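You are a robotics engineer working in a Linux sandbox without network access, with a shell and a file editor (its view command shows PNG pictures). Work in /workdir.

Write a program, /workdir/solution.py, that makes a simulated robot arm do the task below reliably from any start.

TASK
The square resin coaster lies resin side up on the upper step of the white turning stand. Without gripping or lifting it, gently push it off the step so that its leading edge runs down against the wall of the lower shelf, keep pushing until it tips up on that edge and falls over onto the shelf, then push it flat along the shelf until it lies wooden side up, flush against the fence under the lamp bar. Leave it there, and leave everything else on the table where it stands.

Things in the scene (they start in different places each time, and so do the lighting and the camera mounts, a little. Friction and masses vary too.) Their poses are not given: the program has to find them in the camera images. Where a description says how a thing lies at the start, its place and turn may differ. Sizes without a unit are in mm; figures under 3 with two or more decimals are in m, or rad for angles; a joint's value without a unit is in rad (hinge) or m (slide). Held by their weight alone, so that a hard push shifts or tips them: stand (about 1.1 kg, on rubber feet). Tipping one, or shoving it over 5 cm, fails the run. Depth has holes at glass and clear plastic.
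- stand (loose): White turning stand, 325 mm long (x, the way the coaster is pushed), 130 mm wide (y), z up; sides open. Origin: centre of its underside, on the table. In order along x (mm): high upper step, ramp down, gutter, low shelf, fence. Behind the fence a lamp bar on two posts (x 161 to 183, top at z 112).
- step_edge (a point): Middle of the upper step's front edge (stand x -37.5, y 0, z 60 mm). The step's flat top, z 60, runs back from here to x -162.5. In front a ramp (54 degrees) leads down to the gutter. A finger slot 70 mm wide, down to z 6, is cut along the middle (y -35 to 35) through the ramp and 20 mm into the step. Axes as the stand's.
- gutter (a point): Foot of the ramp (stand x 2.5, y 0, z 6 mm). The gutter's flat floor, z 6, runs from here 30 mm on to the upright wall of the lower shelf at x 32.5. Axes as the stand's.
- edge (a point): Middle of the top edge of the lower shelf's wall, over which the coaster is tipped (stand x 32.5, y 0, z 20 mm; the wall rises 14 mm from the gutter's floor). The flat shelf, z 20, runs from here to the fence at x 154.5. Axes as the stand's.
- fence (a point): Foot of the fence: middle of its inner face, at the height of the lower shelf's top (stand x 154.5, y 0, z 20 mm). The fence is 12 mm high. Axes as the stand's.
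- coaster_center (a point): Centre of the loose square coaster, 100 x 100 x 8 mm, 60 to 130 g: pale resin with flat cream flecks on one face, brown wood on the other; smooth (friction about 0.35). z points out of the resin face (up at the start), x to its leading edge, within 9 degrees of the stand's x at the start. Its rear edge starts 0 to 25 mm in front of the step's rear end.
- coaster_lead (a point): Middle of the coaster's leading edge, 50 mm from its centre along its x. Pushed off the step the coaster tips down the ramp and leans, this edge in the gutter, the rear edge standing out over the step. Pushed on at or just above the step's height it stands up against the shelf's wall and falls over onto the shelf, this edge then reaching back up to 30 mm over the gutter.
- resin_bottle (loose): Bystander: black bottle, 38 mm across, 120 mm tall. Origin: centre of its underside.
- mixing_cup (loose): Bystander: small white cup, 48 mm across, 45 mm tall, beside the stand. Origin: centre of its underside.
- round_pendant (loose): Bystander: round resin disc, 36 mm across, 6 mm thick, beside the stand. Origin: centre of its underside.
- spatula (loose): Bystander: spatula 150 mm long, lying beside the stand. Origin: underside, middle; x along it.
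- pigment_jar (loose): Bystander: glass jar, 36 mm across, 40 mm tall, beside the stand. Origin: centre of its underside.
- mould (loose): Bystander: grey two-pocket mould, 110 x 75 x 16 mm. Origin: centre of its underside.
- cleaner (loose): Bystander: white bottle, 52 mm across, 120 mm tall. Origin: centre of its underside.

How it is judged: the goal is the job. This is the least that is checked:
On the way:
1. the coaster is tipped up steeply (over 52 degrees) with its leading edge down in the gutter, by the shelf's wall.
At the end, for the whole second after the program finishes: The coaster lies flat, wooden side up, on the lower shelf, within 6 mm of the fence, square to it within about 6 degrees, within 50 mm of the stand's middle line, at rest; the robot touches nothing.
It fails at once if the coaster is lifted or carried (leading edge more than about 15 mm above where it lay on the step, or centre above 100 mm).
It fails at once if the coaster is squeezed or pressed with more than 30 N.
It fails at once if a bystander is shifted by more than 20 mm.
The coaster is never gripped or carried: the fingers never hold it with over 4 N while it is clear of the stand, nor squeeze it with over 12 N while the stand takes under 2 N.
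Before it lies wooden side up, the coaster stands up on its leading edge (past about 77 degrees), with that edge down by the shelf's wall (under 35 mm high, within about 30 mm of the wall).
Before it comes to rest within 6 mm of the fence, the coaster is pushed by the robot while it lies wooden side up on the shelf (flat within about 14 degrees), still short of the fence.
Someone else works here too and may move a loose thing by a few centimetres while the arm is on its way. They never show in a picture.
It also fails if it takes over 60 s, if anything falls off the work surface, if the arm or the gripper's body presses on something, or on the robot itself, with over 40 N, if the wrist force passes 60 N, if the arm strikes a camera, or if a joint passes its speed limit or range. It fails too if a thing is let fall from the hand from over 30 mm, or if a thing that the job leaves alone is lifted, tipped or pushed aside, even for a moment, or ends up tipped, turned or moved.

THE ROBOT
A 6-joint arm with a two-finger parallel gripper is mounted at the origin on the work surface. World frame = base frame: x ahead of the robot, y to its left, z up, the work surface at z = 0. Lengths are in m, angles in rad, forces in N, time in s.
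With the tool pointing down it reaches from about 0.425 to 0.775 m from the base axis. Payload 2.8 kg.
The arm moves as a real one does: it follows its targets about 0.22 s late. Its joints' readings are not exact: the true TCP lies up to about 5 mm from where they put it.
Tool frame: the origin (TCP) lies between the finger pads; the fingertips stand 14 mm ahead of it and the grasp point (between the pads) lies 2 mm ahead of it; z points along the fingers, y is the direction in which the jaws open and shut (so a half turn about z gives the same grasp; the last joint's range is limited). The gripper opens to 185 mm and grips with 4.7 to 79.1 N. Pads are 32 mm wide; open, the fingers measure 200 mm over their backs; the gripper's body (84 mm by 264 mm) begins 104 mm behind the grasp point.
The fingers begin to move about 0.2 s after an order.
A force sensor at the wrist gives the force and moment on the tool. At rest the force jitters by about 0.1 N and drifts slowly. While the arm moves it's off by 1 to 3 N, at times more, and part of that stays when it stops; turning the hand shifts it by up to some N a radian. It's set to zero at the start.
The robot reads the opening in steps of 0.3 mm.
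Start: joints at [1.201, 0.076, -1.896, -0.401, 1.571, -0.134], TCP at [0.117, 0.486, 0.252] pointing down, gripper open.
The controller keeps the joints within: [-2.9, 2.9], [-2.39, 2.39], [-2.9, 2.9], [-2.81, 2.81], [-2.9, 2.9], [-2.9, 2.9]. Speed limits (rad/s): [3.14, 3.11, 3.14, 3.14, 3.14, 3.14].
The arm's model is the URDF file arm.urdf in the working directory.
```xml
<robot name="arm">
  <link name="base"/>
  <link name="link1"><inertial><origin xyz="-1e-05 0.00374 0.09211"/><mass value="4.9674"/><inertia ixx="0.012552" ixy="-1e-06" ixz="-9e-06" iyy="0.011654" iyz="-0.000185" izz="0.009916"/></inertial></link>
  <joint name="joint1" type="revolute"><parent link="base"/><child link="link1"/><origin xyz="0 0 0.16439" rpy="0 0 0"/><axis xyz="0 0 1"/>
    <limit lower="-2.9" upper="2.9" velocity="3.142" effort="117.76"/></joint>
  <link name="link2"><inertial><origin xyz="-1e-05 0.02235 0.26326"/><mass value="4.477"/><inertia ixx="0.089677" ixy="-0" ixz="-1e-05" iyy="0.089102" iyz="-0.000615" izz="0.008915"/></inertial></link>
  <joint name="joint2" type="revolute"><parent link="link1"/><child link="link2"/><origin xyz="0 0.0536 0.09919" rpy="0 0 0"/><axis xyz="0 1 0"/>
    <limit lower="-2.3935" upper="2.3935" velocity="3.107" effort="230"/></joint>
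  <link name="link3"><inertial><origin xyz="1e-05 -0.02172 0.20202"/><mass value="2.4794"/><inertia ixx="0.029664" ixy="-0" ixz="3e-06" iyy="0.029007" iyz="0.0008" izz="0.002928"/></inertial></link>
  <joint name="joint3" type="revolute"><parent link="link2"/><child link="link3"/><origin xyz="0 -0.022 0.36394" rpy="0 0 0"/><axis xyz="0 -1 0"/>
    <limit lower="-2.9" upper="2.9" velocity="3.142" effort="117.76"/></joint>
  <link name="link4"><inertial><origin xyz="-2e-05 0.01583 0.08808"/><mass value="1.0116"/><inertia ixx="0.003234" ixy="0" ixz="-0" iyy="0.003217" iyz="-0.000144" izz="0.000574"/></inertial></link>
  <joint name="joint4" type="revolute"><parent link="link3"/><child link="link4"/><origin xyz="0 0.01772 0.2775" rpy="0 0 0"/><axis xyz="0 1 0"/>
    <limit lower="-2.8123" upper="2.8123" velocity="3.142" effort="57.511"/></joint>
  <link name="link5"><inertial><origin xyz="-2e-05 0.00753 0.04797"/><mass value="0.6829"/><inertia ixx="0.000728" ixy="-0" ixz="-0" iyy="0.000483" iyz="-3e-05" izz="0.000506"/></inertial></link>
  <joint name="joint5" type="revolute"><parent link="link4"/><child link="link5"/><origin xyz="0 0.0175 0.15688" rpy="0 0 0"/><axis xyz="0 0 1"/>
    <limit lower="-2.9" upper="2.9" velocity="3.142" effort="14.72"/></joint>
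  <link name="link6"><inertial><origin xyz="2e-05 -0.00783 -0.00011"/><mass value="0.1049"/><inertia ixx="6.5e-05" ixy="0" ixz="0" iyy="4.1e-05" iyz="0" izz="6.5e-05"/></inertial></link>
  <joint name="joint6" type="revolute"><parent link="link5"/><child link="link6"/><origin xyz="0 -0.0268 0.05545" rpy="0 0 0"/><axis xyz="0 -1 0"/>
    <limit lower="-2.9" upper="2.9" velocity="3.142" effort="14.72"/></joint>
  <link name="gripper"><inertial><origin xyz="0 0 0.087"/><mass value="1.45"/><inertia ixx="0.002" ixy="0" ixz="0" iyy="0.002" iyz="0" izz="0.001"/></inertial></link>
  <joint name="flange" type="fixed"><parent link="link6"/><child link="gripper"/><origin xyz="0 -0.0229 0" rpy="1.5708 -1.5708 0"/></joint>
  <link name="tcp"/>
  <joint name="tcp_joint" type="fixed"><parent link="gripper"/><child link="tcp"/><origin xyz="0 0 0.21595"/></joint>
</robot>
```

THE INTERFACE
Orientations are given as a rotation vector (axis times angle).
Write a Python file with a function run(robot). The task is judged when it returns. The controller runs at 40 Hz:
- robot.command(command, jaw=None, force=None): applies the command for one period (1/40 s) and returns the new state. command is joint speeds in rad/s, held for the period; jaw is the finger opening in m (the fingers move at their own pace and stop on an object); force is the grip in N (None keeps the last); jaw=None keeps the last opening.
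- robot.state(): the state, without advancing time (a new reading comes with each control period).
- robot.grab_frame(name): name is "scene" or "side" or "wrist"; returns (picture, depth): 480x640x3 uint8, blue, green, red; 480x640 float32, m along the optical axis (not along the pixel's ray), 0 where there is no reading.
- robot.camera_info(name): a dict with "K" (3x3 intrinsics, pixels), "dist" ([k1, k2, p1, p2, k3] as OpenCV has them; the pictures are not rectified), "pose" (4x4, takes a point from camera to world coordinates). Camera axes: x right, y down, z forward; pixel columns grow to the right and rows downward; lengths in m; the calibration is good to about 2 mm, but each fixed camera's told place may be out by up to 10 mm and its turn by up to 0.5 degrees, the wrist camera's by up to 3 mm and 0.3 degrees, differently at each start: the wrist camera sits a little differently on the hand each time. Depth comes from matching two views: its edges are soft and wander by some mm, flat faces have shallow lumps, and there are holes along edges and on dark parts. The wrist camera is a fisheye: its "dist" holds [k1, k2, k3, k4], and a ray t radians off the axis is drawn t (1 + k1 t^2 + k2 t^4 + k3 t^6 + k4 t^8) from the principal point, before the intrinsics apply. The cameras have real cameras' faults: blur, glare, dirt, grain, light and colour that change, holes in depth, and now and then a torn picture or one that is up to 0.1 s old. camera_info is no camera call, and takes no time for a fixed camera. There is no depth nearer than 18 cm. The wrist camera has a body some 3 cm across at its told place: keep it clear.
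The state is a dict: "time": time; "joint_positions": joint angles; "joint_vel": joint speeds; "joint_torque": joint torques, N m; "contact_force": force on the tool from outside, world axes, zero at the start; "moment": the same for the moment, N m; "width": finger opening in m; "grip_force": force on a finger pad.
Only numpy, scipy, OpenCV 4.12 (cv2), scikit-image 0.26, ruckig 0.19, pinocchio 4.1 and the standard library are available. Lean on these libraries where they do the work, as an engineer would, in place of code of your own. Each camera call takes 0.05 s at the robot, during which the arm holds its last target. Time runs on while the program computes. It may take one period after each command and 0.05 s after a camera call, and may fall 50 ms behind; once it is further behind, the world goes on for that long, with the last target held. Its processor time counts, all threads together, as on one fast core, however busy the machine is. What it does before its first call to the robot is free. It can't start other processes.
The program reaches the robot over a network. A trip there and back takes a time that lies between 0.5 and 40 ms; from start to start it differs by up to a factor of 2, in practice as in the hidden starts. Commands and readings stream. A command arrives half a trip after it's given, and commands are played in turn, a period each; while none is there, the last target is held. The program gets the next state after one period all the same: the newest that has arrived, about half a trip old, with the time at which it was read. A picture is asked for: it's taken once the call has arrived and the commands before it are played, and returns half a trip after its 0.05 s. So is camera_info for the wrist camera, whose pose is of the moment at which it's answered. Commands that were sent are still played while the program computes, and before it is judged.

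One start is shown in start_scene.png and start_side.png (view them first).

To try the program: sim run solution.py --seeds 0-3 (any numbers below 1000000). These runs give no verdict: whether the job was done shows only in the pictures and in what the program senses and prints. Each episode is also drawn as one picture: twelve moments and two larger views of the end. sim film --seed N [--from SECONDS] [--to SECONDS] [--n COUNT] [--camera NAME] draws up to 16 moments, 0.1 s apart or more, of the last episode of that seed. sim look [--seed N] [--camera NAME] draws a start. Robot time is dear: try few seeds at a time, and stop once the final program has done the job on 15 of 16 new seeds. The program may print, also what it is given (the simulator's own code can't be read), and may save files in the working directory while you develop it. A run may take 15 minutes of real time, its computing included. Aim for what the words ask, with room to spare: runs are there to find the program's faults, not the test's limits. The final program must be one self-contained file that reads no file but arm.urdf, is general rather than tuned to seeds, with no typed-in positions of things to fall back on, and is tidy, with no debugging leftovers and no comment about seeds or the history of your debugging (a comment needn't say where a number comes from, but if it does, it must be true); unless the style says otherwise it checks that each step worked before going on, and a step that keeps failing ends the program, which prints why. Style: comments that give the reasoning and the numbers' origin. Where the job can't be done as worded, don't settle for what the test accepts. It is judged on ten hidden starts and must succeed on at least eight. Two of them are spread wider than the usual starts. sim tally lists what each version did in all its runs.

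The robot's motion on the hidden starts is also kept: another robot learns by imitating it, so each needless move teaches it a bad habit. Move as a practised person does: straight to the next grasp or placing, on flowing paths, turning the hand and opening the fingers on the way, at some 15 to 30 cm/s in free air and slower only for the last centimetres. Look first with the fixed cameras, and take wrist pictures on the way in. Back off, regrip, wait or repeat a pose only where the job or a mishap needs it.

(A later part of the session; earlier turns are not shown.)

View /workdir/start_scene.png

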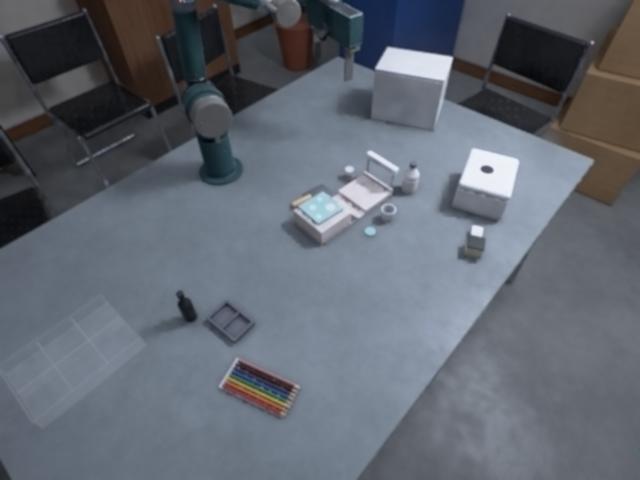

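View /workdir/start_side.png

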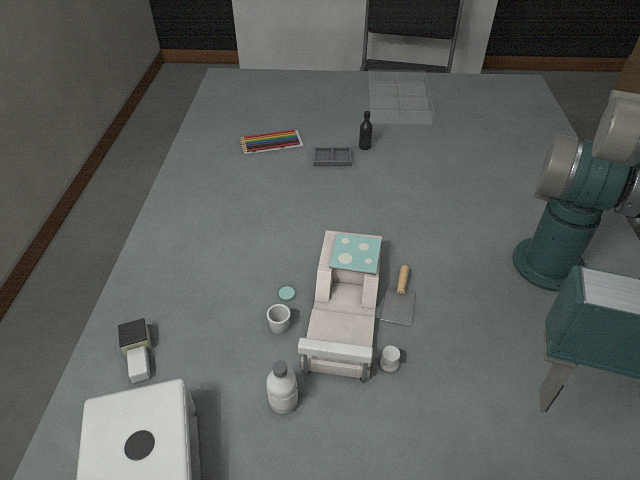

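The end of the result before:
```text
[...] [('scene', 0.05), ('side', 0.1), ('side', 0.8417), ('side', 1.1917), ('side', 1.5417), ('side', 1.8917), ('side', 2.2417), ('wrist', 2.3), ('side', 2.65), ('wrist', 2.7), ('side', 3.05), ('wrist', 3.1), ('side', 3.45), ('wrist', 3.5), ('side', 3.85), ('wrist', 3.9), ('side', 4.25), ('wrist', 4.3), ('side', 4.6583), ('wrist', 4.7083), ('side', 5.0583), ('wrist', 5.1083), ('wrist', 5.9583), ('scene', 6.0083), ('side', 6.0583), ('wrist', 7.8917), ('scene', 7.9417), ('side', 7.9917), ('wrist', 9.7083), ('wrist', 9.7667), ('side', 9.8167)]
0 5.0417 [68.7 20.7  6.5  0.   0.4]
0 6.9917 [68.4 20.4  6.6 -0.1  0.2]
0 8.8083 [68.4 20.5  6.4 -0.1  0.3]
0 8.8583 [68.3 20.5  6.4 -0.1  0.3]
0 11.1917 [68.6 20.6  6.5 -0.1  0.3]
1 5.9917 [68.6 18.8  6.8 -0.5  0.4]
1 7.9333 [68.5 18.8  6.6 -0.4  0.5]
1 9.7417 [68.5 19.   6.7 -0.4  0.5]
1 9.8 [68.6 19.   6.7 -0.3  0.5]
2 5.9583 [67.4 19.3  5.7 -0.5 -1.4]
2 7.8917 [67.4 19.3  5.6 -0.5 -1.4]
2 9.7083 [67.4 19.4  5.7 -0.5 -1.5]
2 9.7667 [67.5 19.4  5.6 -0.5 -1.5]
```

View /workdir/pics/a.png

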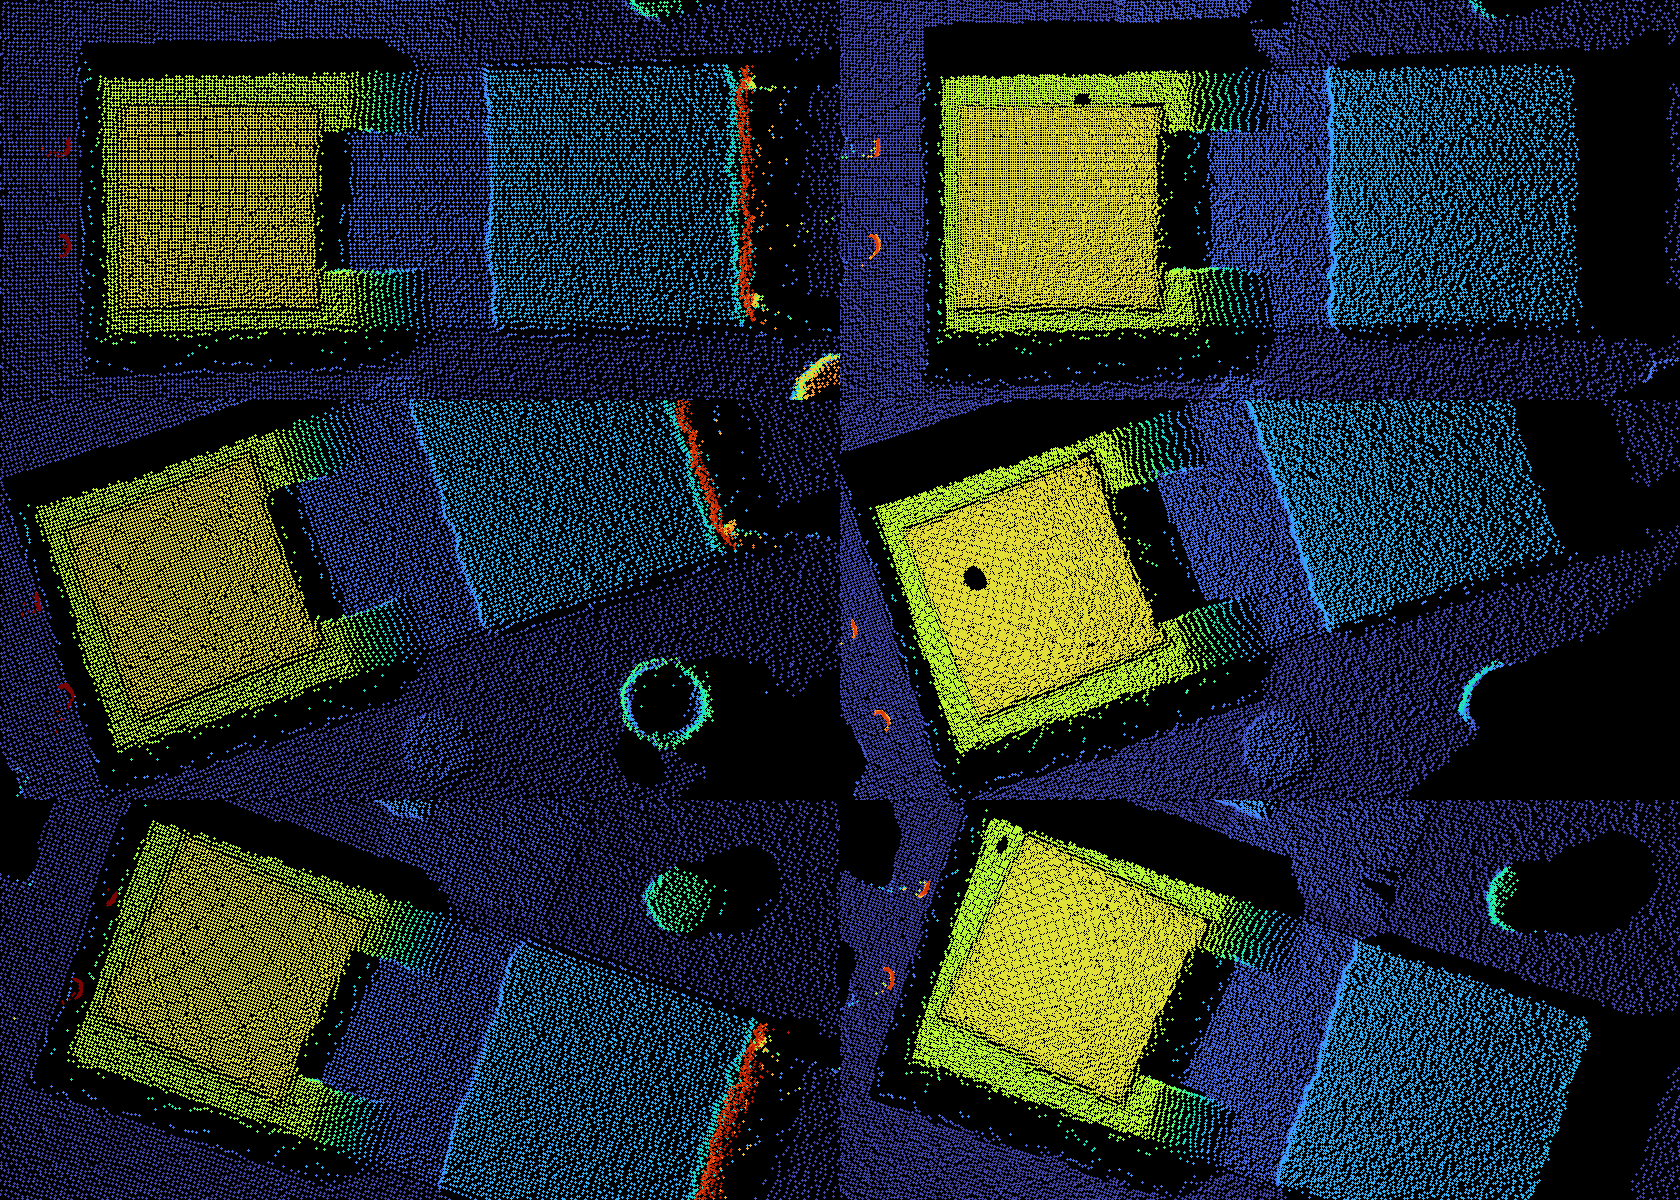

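```bash
cd /workdir; cat > solution.py <<'E'
"""Turn a resin coaster over on its turning stand, by pushing alone.

The hand points down with its x along the stand, so the wrist camera looks the
way of the push and the narrow edges of the two fingers bear on the coaster's
edge. Two contacts either side of its middle square it up as it slides.

    1. Find the stand with the fixed cameras and swing in behind the step.
    2. In one stroke push the coaster off the step, upright and over.
    3. Dip into the finger slot and push it along the shelf to the fence.
    4. Lift the hand clear and check the result.

Lengths are in m. Sizes are those of the task description unless a comment says
otherwise. "Stand coordinates" have x along the push and z up from the table.
"""
from collections import deque
from dataclasses import dataclass

import cv2
import numpy as np
import pinocchio as pin
from ruckig import InputParameter, OutputParameter, Ruckig, Synchronization
from scipy.ndimage import map_coordinates
from scipy.optimize import least_squares

# The stand, in stand coordinates.
HALF_WIDTH, SLOT_HALF_WIDTH = 0.065, 0.035
STEP_REAR, SLOT_REAR, STEP_EDGE, RAMP_FOOT = -0.1625, -0.0575, -0.0375, 0.0025
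WALL, FENCE, STAND_FRONT = 0.0325, 0.1545, 0.1625
LAMP_REAR, LAMP_FRONT = 0.161, 0.183
STEP_Z, GUTTER_Z, SHELF_Z, FENCE_Z, LAMP_Z = 0.060, 0.006, 0.020, 0.032, 0.112
SIDE, THICKNESS = 0.100, 0.008      # the coaster

# The robot. The point steered is the "nose": midway between the leading corners
# of the fingertips, half a pad's width ahead of the TCP and 14 mm below it.
DT = 1 / 40
LAG = 0.22
NOSE = pin.SE3(np.eye(3), np.array([0.016, 0.0, 0.014]))
WIDE_JAW = 0.060        # a wide stance squares the coaster up before it tips
SLOT_JAW = 0.034        # 49 mm over the fingers' backs: 10 mm to each slot wall

# The fingertips skim this far above step and shelf. The arm was measured to
# settle about 1 mm high, which puts them halfway up the coaster's 8 mm edge.
SKIM = 0.003
PASS_Z = 0.135          # above the tallest bystanders (120 mm) and the lamp bar
RUN_UP = 0.022          # gap behind the step: twice the fixed cameras' 10 mm error
CHECK_Z = 0.090         # from here the whole shelf is beyond the depth's 18 cm limit

FREE_SPEED, NEAR_SPEED, PUSH_SPEED, TIP_SPEED = 0.28, 0.15, 0.08, 0.06
# The arm runs on for LAG after a touch and was measured to give about 4 N/mm:
# at this speed the fence takes some 5 N, half the stand's weight.
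CREEP_SPEED = 0.006
TOUCH_FORCE = 1.5       # over the reading just before, at a steady creep
BLOCKED_FORCE = 7.0     # the coaster needs about 1 N; the sensor errs by up to 3 N
ATTEMPTS = 3


class Failure(Exception):
    """A step that cannot be completed; the message says why."""


def rotation(angle):
    c, s = np.cos(angle), np.sin(angle)
    return np.array([[c, -s, 0], [s, c, 0], [0, 0, 1]])


@dataclass
class Stand:
    """Pose of the stand. As a chart it maps (x, y, z, yaw) to the world and back."""
    origin: np.ndarray
    yaw: float

    def local(self, points):
        return (points - self.origin) @ rotation(self.yaw)

    def to_world(self, pose):
        return np.r_[self.origin + rotation(self.yaw) @ pose[:3], pose[3] + self.yaw]

    def from_world(self, pose):
        return np.r_[self.local(pose[:3]), pose[3] - self.yaw]


class Polar:
    """Chart (arc, radius, z, yaw) in which a move swings round the arm's base
    and so stays in the ring that the downward tool can reach."""
    RADIUS = 0.6        # middle of that ring: turns the azimuth into a length

    def to_world(self, pose):
        azimuth = pose[0] / self.RADIUS
        return np.r_[pose[1] * np.cos(azimuth), pose[1] * np.sin(azimuth), pose[2:]]

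    def from_world(self, pose):
        return np.r_[np.arctan2(pose[1], pose[0]) * self.RADIUS, np.hypot(*pose[:2]), pose[2:]]


@dataclass
class Coaster:
    """A coaster lying flat, in stand coordinates."""
    x: float
    y: float
    yaw: float
    wood_up: bool

    @property
    def rear(self):
        """x of its rearmost corner."""
        return self.x - SIDE / 2 * (np.cos(self.yaw) + abs(np.sin(self.yaw)))

    @property
    def gap(self):
        """From the middle of its front edge to the fence."""
        return FENCE - self.x - SIDE / 2


# ---------------------------------------------------------------- perception

def level(points):
    """Heights above the table, which cancels a camera's error in tilt and height.

    Returns the levelled points and the table's plane z = a x + b y + c as seen.
    """
    design = np.c_[points[:, :2], np.ones(len(points))]
    sample, z = design[::5], points[::5, 2]
    near = np.abs(z) < 0.03
    if near.sum() < 100:
        return points, np.zeros(3)
    plane = np.array([0, 0, np.median(z[near])])
    for tolerance in (0.012, 0.006, 0.003):
        on = np.abs(z - sample @ plane) < tolerance
        plane = np.linalg.lstsq(sample[on], z[on], rcond=None)[0]
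    return np.c_[points[:, :2], points[:, 2] - design @ plane], plane


class StandFinder:
    """Finds the stand in levelled points: a template search, then a surface fit."""
    CELL = 0.008
    # Level faces as (rear, front, height, tolerance). The bands of step and
    # shelf are centred so as to hold with or without the coaster on them.
    FACES = ((STEP_REAR, STEP_EDGE, STEP_Z + THICKNESS / 2, 0.012),
             (WALL, FENCE, SHELF_Z + THICKNESS / 2, 0.010),
             (LAMP_REAR, LAMP_FRONT, LAMP_Z - 0.004, 0.020))
    GRID_STEP = 0.002
    GRID_LOW = np.array([-0.21, -0.11, -0.01])
    GRID_HIGH = np.array([0.22, 0.11, 0.13])

    def __init__(self):
        axes = [np.arange(lo, hi, self.GRID_STEP) for lo, hi in zip(self.GRID_LOW, self.GRID_HIGH)]
        self.distance = self.signed_distance(*np.meshgrid(*axes, indexing="ij"))

    @staticmethod
    def signed_distance(x, y, z):
        """Distance to the surface of stand and table, negative inside."""
        def box(rear, front, top, bottom=-1.0):
            d = np.stack([np.maximum(rear - x, x - front), np.abs(y) - HALF_WIDTH,
                          np.maximum(bottom - z, z - top)])
            return np.linalg.norm(np.maximum(d, 0), axis=0) + np.minimum(d.max(axis=0), 0)

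        slope = np.arctan2(STEP_Z - GUTTER_Z, RAMP_FOOT - STEP_EDGE)
        ramp = (x - STEP_EDGE) * np.sin(slope) + (z - STEP_Z) * np.cos(slope)
        slot = np.maximum(SLOT_REAR - x, np.abs(y) - SLOT_HALF_WIDTH)
        step = np.max([box(STEP_REAR, WALL, STEP_Z), ramp, -slot], axis=0)
        return np.min([z, step,
                       box(STEP_REAR, STAND_FRONT, GUTTER_Z),
                       box(WALL, STAND_FRONT, SHELF_Z),
                       box(FENCE, STAND_FRONT, FENCE_Z),
                       # The bar's 16 mm depth is an estimate from the pictures.
                       box(LAMP_REAR, LAMP_FRONT, LAMP_Z, LAMP_Z - 0.016)], axis=0)

    def search(self, points, centre, half_size, yaws):
        """The (x, y, yaw) at which most of each face is seen at its own height."""
        n = int(2 * half_size / self.CELL)
        corner = np.asarray(centre) - half_size
        cells = np.floor((points[:, :2] - corner) / self.CELL).astype(int)
        inside = ((cells >= 0) & (cells < n)).all(axis=1)
        index, z = cells[inside] @ [1, n], points[inside, 2]
        count = np.maximum(np.bincount(index, minlength=n * n), 1)
        shares = [(np.bincount(index, np.abs(z - height) < tolerance, n * n) / count)
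                  .reshape(n, n).astype(np.float32) for _, _, height, tolerance in self.FACES]
        reach = int(np.hypot(LAMP_FRONT, HALF_WIDTH) / self.CELL) + 1
        u, v = np.meshgrid(*2 * [np.arange(-reach, reach + 1) * self.CELL])
        best, best_score = None, -1.0
        for yaw in yaws:
            x, y = u * np.cos(yaw) + v * np.sin(yaw), v * np.cos(yaw) - u * np.sin(yaw)
            score = 0
            for share, (rear, front, _, _) in zip(shares, self.FACES):
                face = ((x > rear) & (x < front) & (np.abs(y) < HALF_WIDTH)).astype(np.float32)
                seen = cv2.filter2D(share, -1, face / face.sum(), borderType=cv2.BORDER_CONSTANT)
                # The root favours part of every face over all of one, such as a box's lid.
                score = score + np.sqrt(np.maximum(seen, 0) + 0.02)
            _, top, _, cell = cv2.minMaxLoc(score)
            if top > best_score:
                best, best_score = np.r_[corner + (np.array(cell) + 0.5) * self.CELL, yaw], top
        return best

    def fit(self, points, guess, noise):
        """Refines (x, y, yaw) against the stand's surface. None if it is no stand."""
        def local(pose, p):
            return Stand(np.r_[pose[:2], 0], pose[2]).local(p)

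        def residuals(pose, p):
            cells = (local(pose, p) - self.GRID_LOW) / self.GRID_STEP
            return map_coordinates(self.distance, cells.T, order=1, mode="nearest")

        x, y, z = local(guess, points).T
        near = (x > STEP_REAR - 0.02) & (x < LAMP_FRONT + 0.015) & (np.abs(y) < HALF_WIDTH + 0.02)
        near &= z < LAMP_Z + 0.01
        coaster = (np.abs(z - STEP_Z - THICKNESS) < THICKNESS / 2) & (x < 0)
        coaster |= (np.abs(z - SHELF_Z - THICKNESS) < THICKNESS / 2) & (x > 0) & (x < FENCE - 0.005)
        used = points[near & ~coaster]
        if len(used) < 300:
            return None
        used = used[::len(used) // 5000 + 1]
        result = least_squares(residuals, guess, args=(used,), loss="cauchy", f_scale=noise,
                               x_scale=[1, 1, 8], xtol=1e-4, ftol=1e-4, gtol=None, max_nfev=15)
        # Bare table fits anywhere, so only raised points count as evidence.
        raised = used[:, 2] > SHELF_Z - 0.008
        on_surface = np.abs(result.fun[raised]) < 2 * noise
        self.quality = (on_surface.sum(), on_surface.mean())
        return result.x if on_surface.sum() > 100 and on_surface.mean() > 0.5 else None


def find_coaster(points, colours, surface_z, rear, front):
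    """The coaster lying flat at surface_z between rear and front, or None.

    The points are in stand coordinates.
    """
    cell, half_width = 0.001, HALF_WIDTH + SIDE / 2
    x, y, z = points.T
    region = (x > rear) & (x < front) & (np.abs(y) < half_width)
    top = region & (np.abs(z - surface_z - THICKNESS) < THICKNESS / 2)
    corner = np.array([rear, -half_width])
    mask = np.zeros((int(2 * half_width / cell) + 1, int((front - rear) / cell) + 1), np.uint8)
    column, row = ((points[top, :2] - corner) / cell).astype(int).T
    mask[row, column] = 1
    # Close the gaps between samples, then drop thin strays such as soft edges.
    mask = cv2.morphologyEx(mask, cv2.MORPH_CLOSE, np.ones((5, 5), np.uint8))
    mask = cv2.morphologyEx(mask, cv2.MORPH_OPEN, np.ones((11, 11), np.uint8))
    outlines, _ = cv2.findContours(mask, cv2.RETR_EXTERNAL, cv2.CHAIN_APPROX_SIMPLE)
    if not outlines:
        return None
    centre, size, angle = cv2.minAreaRect(max(outlines, key=cv2.contourArea))
    print("   rect", np.round(size, 1), round(angle, 1))
    if np.abs(np.array(size) * cell - SIDE).max() > 0.15 * SIDE:
        return None

    def warmth(selected):
        blue, _, red = np.median(colours[selected], axis=0)
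        return (red - blue) / (red + blue + 1)

    # Wood is redder than the white stand in any light; the pale resin is not.
    stand = (np.abs(y) < HALF_WIDTH) & (np.abs(x) < FENCE) & (z > GUTTER_Z / 2) & ~top
    print("   warmth", warmth(top), warmth(stand))
    return Coaster(*(corner + (np.array(centre) + 0.5) * cell), np.radians((angle + 45) % 90 - 45),
                   warmth(top) > warmth(stand) + 0.04)


@dataclass
class View:
    """What one wrist picture showed."""
    stand: Stand
    on_step: Coaster | None
    on_shelf: Coaster | None
    leaning: bool


class Eyes:
    def __init__(self, robot, finder):
        self.robot, self.finder = robot, finder
        self.info = {name: robot.camera_info(name) for name in ("scene", "side", "wrist")}
        self.rays = {name: self.pixel_rays(name) for name in self.info}

    @staticmethod
    def window(name):
        """The pixels used: every other one of a fixed camera; of the fisheye the
        middle part above the gripper's body, which fills the picture's bottom."""
        return np.s_[20:310, 170:470] if name == "wrist" else np.s_[::2, ::2]

    def pixel_rays(self, name):
        rows, columns = np.mgrid[:480, :640]
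        pixels = np.dstack([columns, rows])[self.window(name)].reshape(-1, 1, 2).astype(float)
        undistort = cv2.fisheye.undistortPoints if name == "wrist" else cv2.undistortPoints
        rays = undistort(pixels, self.info[name]["K"], self.info[name]["dist"]).reshape(-1, 2)
        return np.c_[rays, np.ones(len(rays))]

    def cloud(self, name, frame, pose):
        """World points and their colours, from the table up to just over the lamp."""
        picture, depth = (image[self.window(name)] for image in frame)
        depth = depth.ravel()
        points = (self.rays[name] * depth[:, None]) @ pose[:3, :3].T + pose[:3, 3]
        keep = (depth > 0) & (points[:, 2] > -0.04) & (points[:, 2] < LAMP_Z + 0.04)
        return points[keep], picture.reshape(-1, 3)[keep]

    def survey(self):
        """The stand, anywhere within reach, as the two fixed cameras see it."""
        for _ in range(ATTEMPTS):
            clouds = []
            for name in ("scene", "side"):
                points, _ = self.cloud(name, self.robot.grab_frame(name), self.info[name]["pose"])
                clouds.append(level(points[np.hypot(points[:, 0], points[:, 1]) < 1.0])[0])
            points = np.vstack(clouds)
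            # A square ahead of the base that covers the arm's reach.
            guess = self.finder.search(points, (0.4, 0.0), 0.6, np.radians(np.arange(-90, 270, 10)))
            pose = self.finder.fit(points, guess, noise=0.005)
            print("survey", guess, pose, self.finder.quality)
            if pose is not None:
                return Stand(np.r_[pose[:2], 0], pose[2])
        raise Failure("the fixed cameras do not show the stand")

    def glance(self, arm, expected):
        """One wrist picture. None unless it shows the stand near where expected."""
        before = arm.tcp()
        frame = self.robot.grab_frame("wrist")
        camera = self.robot.camera_info("wrist")["pose"]
        points, colours = self.cloud("wrist", frame, camera)
        in_hand = (points - before.translation) @ before.rotation
        fingers = (np.abs(in_hand[:, 0]) < 0.025) & (in_hand[:, 2] < 0.02) & (np.abs(in_hand[:, 1]) < 0.05)
        points, plane = level(points[~fingers])
        colours = colours[~fingers]
        # Wide enough for a stand that someone has moved by a few centimetres.
        guess = self.finder.search(points[::2], expected.origin[:2], 0.28,
                                   expected.yaw + np.radians(np.arange(-18, 19, 6)))
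        pose = self.finder.fit(points, guess, noise=0.002)
        print("glance", self.robot.state()["time"], guess, pose, self.finder.quality)
        if pose is None:
            return None
        points = Stand(np.r_[pose[:2], 0], pose[2]).local(points)
        x, y, z = points.T
        over_ramp = (x > STEP_EDGE) & (x < WALL) & (np.abs(y) < SLOT_HALF_WIDTH - 0.01)
        view = View(Stand(np.r_[pose[:2], plane @ np.r_[camera[:2, 3], 1]], pose[2]),
                    find_coaster(points, colours, STEP_Z, STEP_REAR - SIDE / 2, WALL),
                    find_coaster(points, colours, SHELF_Z, STEP_EDGE, FENCE),
                    over_ramp.any() and np.mean(z[over_ramp] > FENCE_Z) > 0.25)
        print("  ", view)
        return view


# -------------------------------------------------------------------- motion

class Arm:
    """Steers the nose, tool pointing down, on jerk-limited paths in a chart.

    A new goal may be given at any moment and is blended into the running move.
    """

    def __init__(self, robot, model):
        self.robot, self.model, self.data = robot, model, model.createData()
        self.frame = model.getFrameId("tcp")
        self.state = robot.state()
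        self.joints = np.array(self.state["joint_positions"])
        self.jaw = None
        self.forces = deque([np.zeros(3)] * 3, maxlen=3)
        self.chart = Polar()
        self.generator, self.input, self.output = Ruckig(4, DT), InputParameter(4), OutputParameter(4)
        self.input.max_acceleration = [0.6, 0.6, 0.6, 2.0]
        self.input.max_jerk = [4.0, 4.0, 4.0, 12.0]
        self.input.current_position = self.input.target_position = self.nose().tolist()

    def forward(self, joints):
        pin.framesForwardKinematics(self.model, self.data, joints)
        return self.data.oMf[self.frame].copy()

    def tcp(self):
        return self.forward(np.asarray(self.state["joint_positions"]))

    def nose(self):
        """The measured pose of the nose in the present chart."""
        pose = self.tcp() * NOSE
        # Yaw is kept within half a turn of the start's, roughly world +y.
        yaw = np.pi / 2 + np.arctan2(-pose.rotation[0, 0], pose.rotation[1, 0])
        return self.chart.from_world(np.r_[pose.translation, yaw])

    @property
    def setpoint(self):
        return np.array(self.input.current_position)

    def use_chart(self, chart):
        """Changes chart; to be done at rest, or between nearly equal charts."""
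        self.input.current_position = chart.from_world(self.chart.to_world(self.setpoint)).tolist()
        goal = self.chart.to_world(np.array(self.input.target_position))
        self.input.target_position = chart.from_world(goal).tolist()
        self.chart = chart

    def aim(self, goal, speed, together=True):
        """Sets the goal. The axes arrive together, or else each as soon as it can."""
        self.input.target_position = [float(value) for value in goal]
        self.input.max_velocity = [*np.broadcast_to(speed, 3), 1.0]
        self.input.synchronization = Synchronization.Phase if together else Synchronization.No

    def remaining(self):
        return np.linalg.norm((self.input.target_position - self.setpoint)[:3])

    def force(self):
        """Force on the tool, averaged over three periods, in the chart's axes if it is a stand."""
        force = np.mean(self.forces, axis=0)
        return force @ rotation(self.chart.yaw) if isinstance(self.chart, Stand) else force

    def tick(self):
        """One control period along the path."""
        self.generator.update(self.input, self.output)
        self.output.pass_to_input(self.input)
        pose = self.chart.to_world(self.setpoint)
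        goal = pin.SE3(rotation(pose[3]) @ np.diag([1.0, -1.0, -1.0]), pose[:3]) * NOSE.inverse()
        joints = self.joints.copy()
        for _ in range(2):      # Newton steps; the goal is a few mm away at most
            error = pin.log6(self.forward(joints).actInv(goal)).vector
            jacobian = pin.computeFrameJacobian(self.model, self.data, joints, self.frame, pin.LOCAL)
            joints += np.linalg.solve(jacobian, error)
        speeds = (joints - self.joints) / DT
        if (np.abs(joints) > self.model.upperPositionLimit - 0.02).any() \
                or (np.abs(speeds) > 0.8 * self.model.velocityLimit).any():
            raise Failure("the path leaves the arm's reach")
        self.joints = joints
        self.state = self.robot.command(speeds, jaw=self.jaw)
        self.forces.append(np.asarray(self.state["contact_force"]))

    def move(self, goal, speed, within=1e-5, together=True, limit=BLOCKED_FORCE):
        """Runs until within that distance of the goal. False if the force rose past the limit."""
        self.aim(goal, speed, together)
        baseline = self.force()
        while self.remaining() > within:
            self.tick()
            if np.linalg.norm(self.force() - baseline) > limit:
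                return False
        return True

    def dwell(self, seconds):
        for _ in range(round(seconds / DT)):
            self.tick()


# ------------------------------------------------------------------- the job

class Job:
    def __init__(self, robot):
        # Both take time to build, which is free before the first call to the robot.
        finder, model = StandFinder(), pin.buildModelFromUrdf("arm.urdf")
        self.eyes, self.arm = Eyes(robot, finder), Arm(robot, model)
        self.stand = self.eyes.survey()

    def look(self):
        """A view from the arm at rest; the motion goes on in the stand's new frame."""
        for _ in range(ATTEMPTS):
            view = self.eyes.glance(self.arm, self.stand)
            if view:
                self.stand = view.stand
                self.arm.use_chart(view.stand)
                return view
            self.arm.dwell(0.1)
        raise Failure("the wrist camera does not show the stand")

    def swing_in(self):
        arm = self.arm
        arm.jaw = WIDE_JAW

        def behind(stand, coaster, z):
            x, y = (min(STEP_REAR, coaster.rear), coaster.y) if coaster else (STEP_REAR, 0)
            return arm.chart.from_world(stand.to_world(np.array([x - RUN_UP, y, z, 0])))

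        arm.move(behind(self.stand, None, PASS_Z), FREE_SPEED, within=0.012, limit=np.inf)
        view = self.eyes.glance(arm, self.stand)
        self.stand = Stand(view.stand.origin * [1, 1, 0], view.stand.yaw)
        arm.move(behind(self.stand, view.on_step, STEP_Z + SKIM), NEAR_SPEED, together=False)
        arm.dwell(LAG)

    def run(self):
        arm = self.arm
        self.swing_in()
        view = self.look()
        coaster = view.on_step
        z = STEP_Z + SKIM
        print(arm.move([coaster.rear, coaster.y, z, 0], PUSH_SPEED, within=0.008, together=False))
        print(arm.move([-0.085, 0, z, 0], (PUSH_SPEED, 0.015, 0.05), within=0.008, together=False))
        print(arm.move([0.042, 0, z, 0], TIP_SPEED, together=False))
        arm.jaw = SLOT_JAW
        arm.dwell(LAG)
        view = self.look()
        z = SHELF_Z + SKIM
        print(arm.move([-0.008, 0, 0.04, 0], NEAR_SPEED, within=0.02))
        print(arm.move([-0.008, 0, z, 0], NEAR_SPEED, within=0.002, together=False))
        print(arm.move([FENCE - SIDE - 0.005, 0, z, 0], PUSH_SPEED, within=0.001, together=False))
        arm.aim([FENCE - SIDE + 0.006, 0, z, 0], CREEP_SPEED)
        arm.dwell(LAG)
        print(arm.move([FENCE - SIDE + 0.006, 0, z, 0], CREEP_SPEED, limit=TOUCH_FORCE), arm.nose())
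        arm.move([0.035, 0, z, 0], NEAR_SPEED, within=0.012, limit=np.inf)
        arm.move([0.035, 0, CHECK_Z, 0], NEAR_SPEED, together=False, limit=np.inf)
        arm.dwell(LAG)
        self.look()


def run(robot):
    try:
        Job(robot).run()
    except Failure as failure:
        print("Stopped:", failure)
E
cat > dev/tail.py <<'E'

import pickle as _pk, time as _t
_run=run
class _Rec:
    def __init__(s,r): s.r=r;s.log=[];s.fr=[];s.arm=None
    def state(s): return s.r.state()
    def command(s,*a,**k):
        st=s.r.command(*a,**k);A=s.arm
        if A is not None:
            A.state=st;isS=isinstance(A.chart,Stand)
            f=st['contact_force']@rotation(A.chart.yaw) if isS else st['contact_force']
            s.log.append(np.r_[st['time'],isS,A.setpoint[:3],A.nose()[:3],f,st['width'],A.tcp().translation,st['joint_positions']])
        return st
    def grab_frame(s,n):
        b=s.r.state();f=s.r.grab_frame(n);s.fr.append([n,b,f,None if n=='wrist' else s.r.camera_info(n),s.r.state()]);return f
    def camera_info(s,n):
        c=s.r.camera_info(n)
        if n=='wrist' and s.fr: s.fr[-1][3]=c;s.fr[-1].append(s.r.state())
        return c
def run(robot):
    np.set_printoptions(precision=4,suppress=True,linewidth=200,legacy='1.25')
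    R=_Rec(robot);o=Arm.__init__
    def init(self,*a): o(self,*a);R.arm=self
    Arm.__init__=init
    try:_run(R)
    finally:
        Arm.__init__=o
        k='%05d'%(int(R.fr[0][2][0].sum())%100000);print('rec',k)
        R.grab_frame('side')
        _pk.dump((R.fr[:20],np.array(R.log)),open(f'data/r_{k}.pkl','wb'))
E
cat > dev/go.sh <<'E'
cd /workdir; cat solution.py dev/tail.py > dev/t.py; sim run dev/t.py --seeds $1
E
cat > dev/off.py <<'E'
import pickle,time,sys;sys.path.insert(0,'.')
from solution import *
np.set_printoptions(precision=4,suppress=True,linewidth=200,legacy='1.25')
F=StandFinder();model=pin.buildModelFromUrdf('arm.urdf')
class R:
    def __init__(s,fr):s.fr=fr;s.cur={n:next(f for f in fr if f[0]==n) for n in('scene','side','wrist')}
    def camera_info(s,n):return s.cur[n][3]
    def grab_frame(s,n):return s.cur[n][2]
    def state(s):return s.cur['wrist'][1]
for k in range(3):
    fr=pickle.load(open(f'data/f1_{k}.pkl','rb'));r=R(fr);t=time.time();E=Eyes(r,F);print(time.time()-t);S=E.survey();print(time.time()-t)
    for f in [f for f in fr if f[0]=='wrist'][-7:]:
        r.cur['wrist']=f;A=Arm(r,model);t=time.process_time();E.glance(A,S);print('     t',time.process_time()-t)
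E
OMP_NUM_THREADS=1 python dev/off.py
```

```text
0.021162033081054688
survey [0.596  0.172  1.9199] [0.5996 0.172  1.838 ] (1933, 0.9222328244274809)
0.17702174186706543
glance 3.8833 [0.6036 0.16   1.838 ] [0.6029 0.1647 1.8521] (2225, 0.9615384615384616)
   rect [100.3  99.3] 89.2
   warmth -0.08445945945945946 0.017391304347826087
   View(stand=Stand(origin=array([ 0.6029,  0.1647, -0.0014]), yaw=1.852119505216504), on_step=Coaster(x=-0.10390921020507815, y=-0.0018248748779296914, yaw=-0.014704910274981522, wood_up=False), on_shelf=None, leaning=False)
     t 0.03602912899999988
glance 4.2917 [0.5956 0.168  1.838 ] [0.5976 0.1718 1.8489] (2172, 0.9623393885688968)
   rect [101.3 102.1] 89.1
   warmth -0.08362369337979095 0.019886363636363636
   View(stand=Stand(origin=array([ 0.5976,  0.1718, -0.0011]), yaw=1.8489011432086462), on_step=Coaster(x=-0.10384231567382815, y=-0.0034087142944335957, yaw=-0.01562370085105886, wood_up=False), on_shelf=None, leaning=False)
     t 0.03327351000000012
glance 5.0417 [0.5956 0.168  1.838 ] [0.5954 0.1744 1.8519] (2032, 0.9634898055950688)
   rect [100.6 100.3] 88.4
   warmth -0.08247422680412371 0.022408963585434174
   View(stand=Stand(origin=array([0.5954, 0.1744, 0.0003]), yaw=1.8518629514253517), on_step=Coaster(x=-0.10315806579589845, y=-0.001769638061523443, yaw=-0.02739047865341046, wood_up=False), on_shelf=None, leaning=False)
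     t 0.03348397999999997
glance 6.9917 [0.5956 0.176  1.838 ] [0.5954 0.1748 1.8529] (2271, 0.9705128205128205)
   rect [ 99.9 100.6] 88.3
   warmth -0.08156028368794327 0.022922636103151862
   View(stand=Stand(origin=array([0.5954, 0.1748, 0.0002]), yaw=1.8529243936716413), on_step=Coaster(x=-0.10317843627929689, y=-0.0018885345458984348, yaw=-0.03029372371576034, wood_up=False), on_shelf=None, leaning=False)
     t 0.03407727000000005
glance 8.8083 [0.5956 0.176  1.838 ] [0.5951 0.1749 1.8479] (2527, 0.989041095890411)
   rect [101. 101.] 90.0
   warmth -0.08041958041958042 0.022408963585434174
   View(stand=Stand(origin=array([0.5951, 0.1749, 0.0001]), yaw=1.8478528364495823), on_step=Coaster(x=-0.10350000000000002, y=-0.0020000000000000018, yaw=0.0, wood_up=False), on_shelf=None, leaning=False)
     t 0.03328777000000005
glance 8.8583 [0.5956 0.176  1.838 ] [0.5952 0.1748 1.85  ] (2542, 0.9883359253499222)
   rect [102. 101.] -0.0
   warmth -0.08304498269896193 0.024861878453038673
   View(stand=Stand(origin=array([0.5952, 0.1748, 0.0001]), yaw=1.8499518421467411), on_step=Coaster(x=-0.10300000762939455, y=-0.0020000076293945346, yaw=0.0, wood_up=False), on_shelf=None, leaning=False)
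     t 0.03150010000000014
glance 11.1917 [0.5956 0.176  1.838 ] [0.596  0.1754 1.8511] (2837, 0.9732418524871355)
   rect [101.3 100.4] 88.7
   warmth -0.08582089552238806 0.018018018018018018
   View(stand=Stand(origin=array([0.596 , 0.1754, 0.0003]), yaw=1.8511147927074565), on_step=Coaster(x=-0.10403405761718752, y=-0.0019992218017578084, yaw=-0.022723288843046596, wood_up=False), on_shelf=None, leaning=False)
     t 0.03369809999999984
0.032904624938964844
survey [ 0.612  -0.012   1.5708] [ 0.6142 -0.0153  1.6222] (1699, 0.8876698014629049)
0.18136000633239746
glance 4.2833 [ 0.6182 -0.0273  1.6222] [ 0.6195 -0.0227  1.6321] (3124, 0.9777777777777777)
   rect [19. 20.] 90.0
   View(stand=Stand(origin=array([ 0.6195, -0.0227, -0.0006]), yaw=1.6321169776257922), on_step=None, on_shelf=None, leaning=False)
     t 0.036885929999999956
glance 4.6917 [ 0.6182 -0.0273  1.6222] [ 0.618  -0.0228  1.6274] (2252, 0.964041095890411)
   rect [ 97.7 101.1] 4.2
   warmth -0.0732484076433121 0.04507042253521127
   View(stand=Stand(origin=array([ 0.618 , -0.0228, -0.0009]), yaw=1.627413862650501), on_step=Coaster(x=-0.09767461395263674, y=0.0018574371337890666, yaw=0.07393903078668641, wood_up=False), on_shelf=None, leaning=False)
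     t 0.03531865000000001
glance 5.0917 [ 0.6182 -0.0193  1.6222] [ 0.6179 -0.0198  1.6309] (2254, 0.967381974248927)
   rect [101.7 100.7] 3.2
   warmth -0.06481481481481481 0.04481792717086835
   View(stand=Stand(origin=array([ 0.6179, -0.0198, -0.001 ]), yaw=1.6309289696573217), on_step=Coaster(x=-0.09950769042968752, y=0.0031384582519531218, yaw=0.05549850445065074, wood_up=False), on_shelf=None, leaning=False)
     t 0.03151257000000007
glance 5.9917 [ 0.6102 -0.0193  1.6222] [ 0.6131 -0.0125  1.627 ] (2062, 0.96040987424313)
   rect [102.5 103.3] 2.7
   warmth -0.060790273556231005 0.04456824512534819
   View(stand=Stand(origin=array([ 0.6131, -0.0125,  0.0001]), yaw=1.627039740353696), on_step=Coaster(x=-0.10001953887939455, y=0.0020402526855468756, yaw=0.047024134447315256, wood_up=False), on_shelf=None, leaning=False)
     t 0.033103379999999794
glance 7.9333 [ 0.6102 -0.0113  1.6222] [ 0.6132 -0.0123  1.6277] (2383, 0.9786447638603696)
   rect [101.4 101.4] 3.8
   warmth -0.06116207951070336 0.04507042253521127
   View(stand=Stand(origin=array([ 0.6132, -0.0123,  0.0001]), yaw=1.6277003866153987), on_step=Coaster(x=-0.0988909606933594, y=0.002212066650390629, yaw=0.06548002389388932, wood_up=False), on_shelf=None, leaning=False)
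     t 0.0334052199999999
glance 9.7417 [ 0.6102 -0.0113  1.6222] [ 0.6129 -0.012   1.6344] (2668, 0.9899814471243042)
   rect [100.4 101.8] 3.3
   warmth -0.06191950464396285 0.045584045584045586
   View(stand=Stand(origin=array([ 0.6129, -0.012 ,  0.0002]), yaw=1.6344467928137774), on_step=Coaster(x=-0.09963970184326174, y=0.002588088989257817, yaw=0.05762842995027966, wood_up=False), on_shelf=None, leaning=False)
     t 0.034351250000000055
glance 9.8 [ 0.6102 -0.0113  1.6222] [ 0.6132 -0.0119  1.6329] (2667, 0.9877777777777778)
   rect [101.2 102.5] 3.2
   warmth -0.06402439024390244 0.04481792717086835
   View(stand=Stand(origin=array([ 0.6132, -0.0119,  0.0001]), yaw=1.632879832327296), on_step=Coaster(x=-0.09970722961425783, y=0.002327888488769525, yaw=0.05654343315504616, wood_up=False), on_shelf=None, leaning=False)
     t 0.03448961000000006
0.02680802345275879
survey [ 0.652  -0.004   1.3963] [ 0.6521 -0.0048  1.3316] (1694, 0.8696098562628337)
0.18654489517211914
glance 4.3 [ 0.6481 -0.0248  1.3316] [ 0.6461 -0.0231  1.3328] (2093, 0.9734883720930233)
   rect [100.4  85.5] 83.3
   warmth -0.010723860589812333 0.06428571428571428
   View(stand=Stand(origin=array([ 0.6461, -0.0231, -0.0019]), yaw=1.3327966473614865), on_step=Coaster(x=-0.09033275604248049, y=0.003421493530273434, yaw=-0.11710878051070839, wood_up=False), on_shelf=None, leaning=False)
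     t 0.031676640000000145
glance 4.7083 [ 0.6481 -0.0248  1.3316] [ 0.6455 -0.0232  1.3297] (2242, 0.9672131147540983)
   rect [101.5  98.8] 83.4
   warmth -0.022388059701492536 0.04100227790432802
   View(stand=Stand(origin=array([ 0.6455, -0.0232, -0.002 ]), yaw=1.3297203750341513), on_step=Coaster(x=-0.09757790374755862, y=0.005229988098144525, yaw=-0.11575922362831073, wood_up=False), on_shelf=None, leaning=False)
     t 0.031147040000000015
glance 5.1083 [ 0.6401 -0.0168  1.3316] [ 0.6448 -0.0183  1.3339] (2240, 0.965101249461439)
   rect [103.5  99.7] 83.2
   warmth -0.023809523809523808 0.046189376443418015
   View(stand=Stand(origin=array([ 0.6448, -0.0183, -0.0022]), yaw=1.3339322082165495), on_step=Coaster(x=-0.09888848876953127, y=0.005736724853515618, yaw=-0.11848989585202348, wood_up=False), on_shelf=None, leaning=False)
     t 0.034681520000000354
glance 5.9583 [ 0.6401 -0.0168  1.3316] [ 0.6409 -0.0125  1.329 ] (2174, 0.9615214506855374)
   rect [101.6 102.8] 82.2
   warmth -0.019851116625310174 0.041189931350114416
   View(stand=Stand(origin=array([ 0.6409, -0.0125, -0.0009]), yaw=1.3290027074539357), on_step=Coaster(x=-0.09819879150390627, y=0.004708930969238273, yaw=-0.13552773524191442, wood_up=False), on_shelf=None, leaning=False)
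     t 0.031762419999999736
glance 7.8917 [ 0.6401 -0.0088  1.3316] [ 0.6414 -0.0123  1.3313] (2416, 0.9781376518218623)
   rect [103.1 102.7] 82.0
   warmth -0.018617021276595744 0.042986425339366516
   View(stand=Stand(origin=array([ 0.6414, -0.0123, -0.001 ]), yaw=1.3312786636457594), on_step=Coaster(x=-0.09870647430419924, y=0.006028976440429684, yaw=-0.1394400520412953, wood_up=False), on_shelf=None, leaning=False)
     t 0.03362431999999993
glance 9.7083 [ 0.6401 -0.0088  1.3316] [ 0.641  -0.0122  1.3313] (2751, 0.9909942363112392)
   rect [103.9 102.4] 82.5
   warmth -0.01832460732984293 0.038461538461538464
   View(stand=Stand(origin=array([ 0.641 , -0.0122, -0.001 ]), yaw=1.3313048346008438), on_step=Coaster(x=-0.09878806304931642, y=0.004936538696289058, yaw=-0.13021153307389824, wood_up=False), on_shelf=None, leaning=False)
     t 0.0346914100000002
glance 9.7667 [ 0.6401 -0.0088  1.3316] [ 0.641  -0.0122  1.3314] (2764, 0.9913916786226685)
   rect [102.4 102.4] 82.5
   warmth -0.01832460732984293 0.04081632653061224
   View(stand=Stand(origin=array([ 0.641 , -0.0122, -0.001 ]), yaw=1.3314156386345555), on_step=Coaster(x=-0.09841354370117189, y=0.005357048034667966, yaw=-0.13082738907597907, wood_up=False), on_shelf=None, leaning=False)
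     t 0.03533584000000012
```

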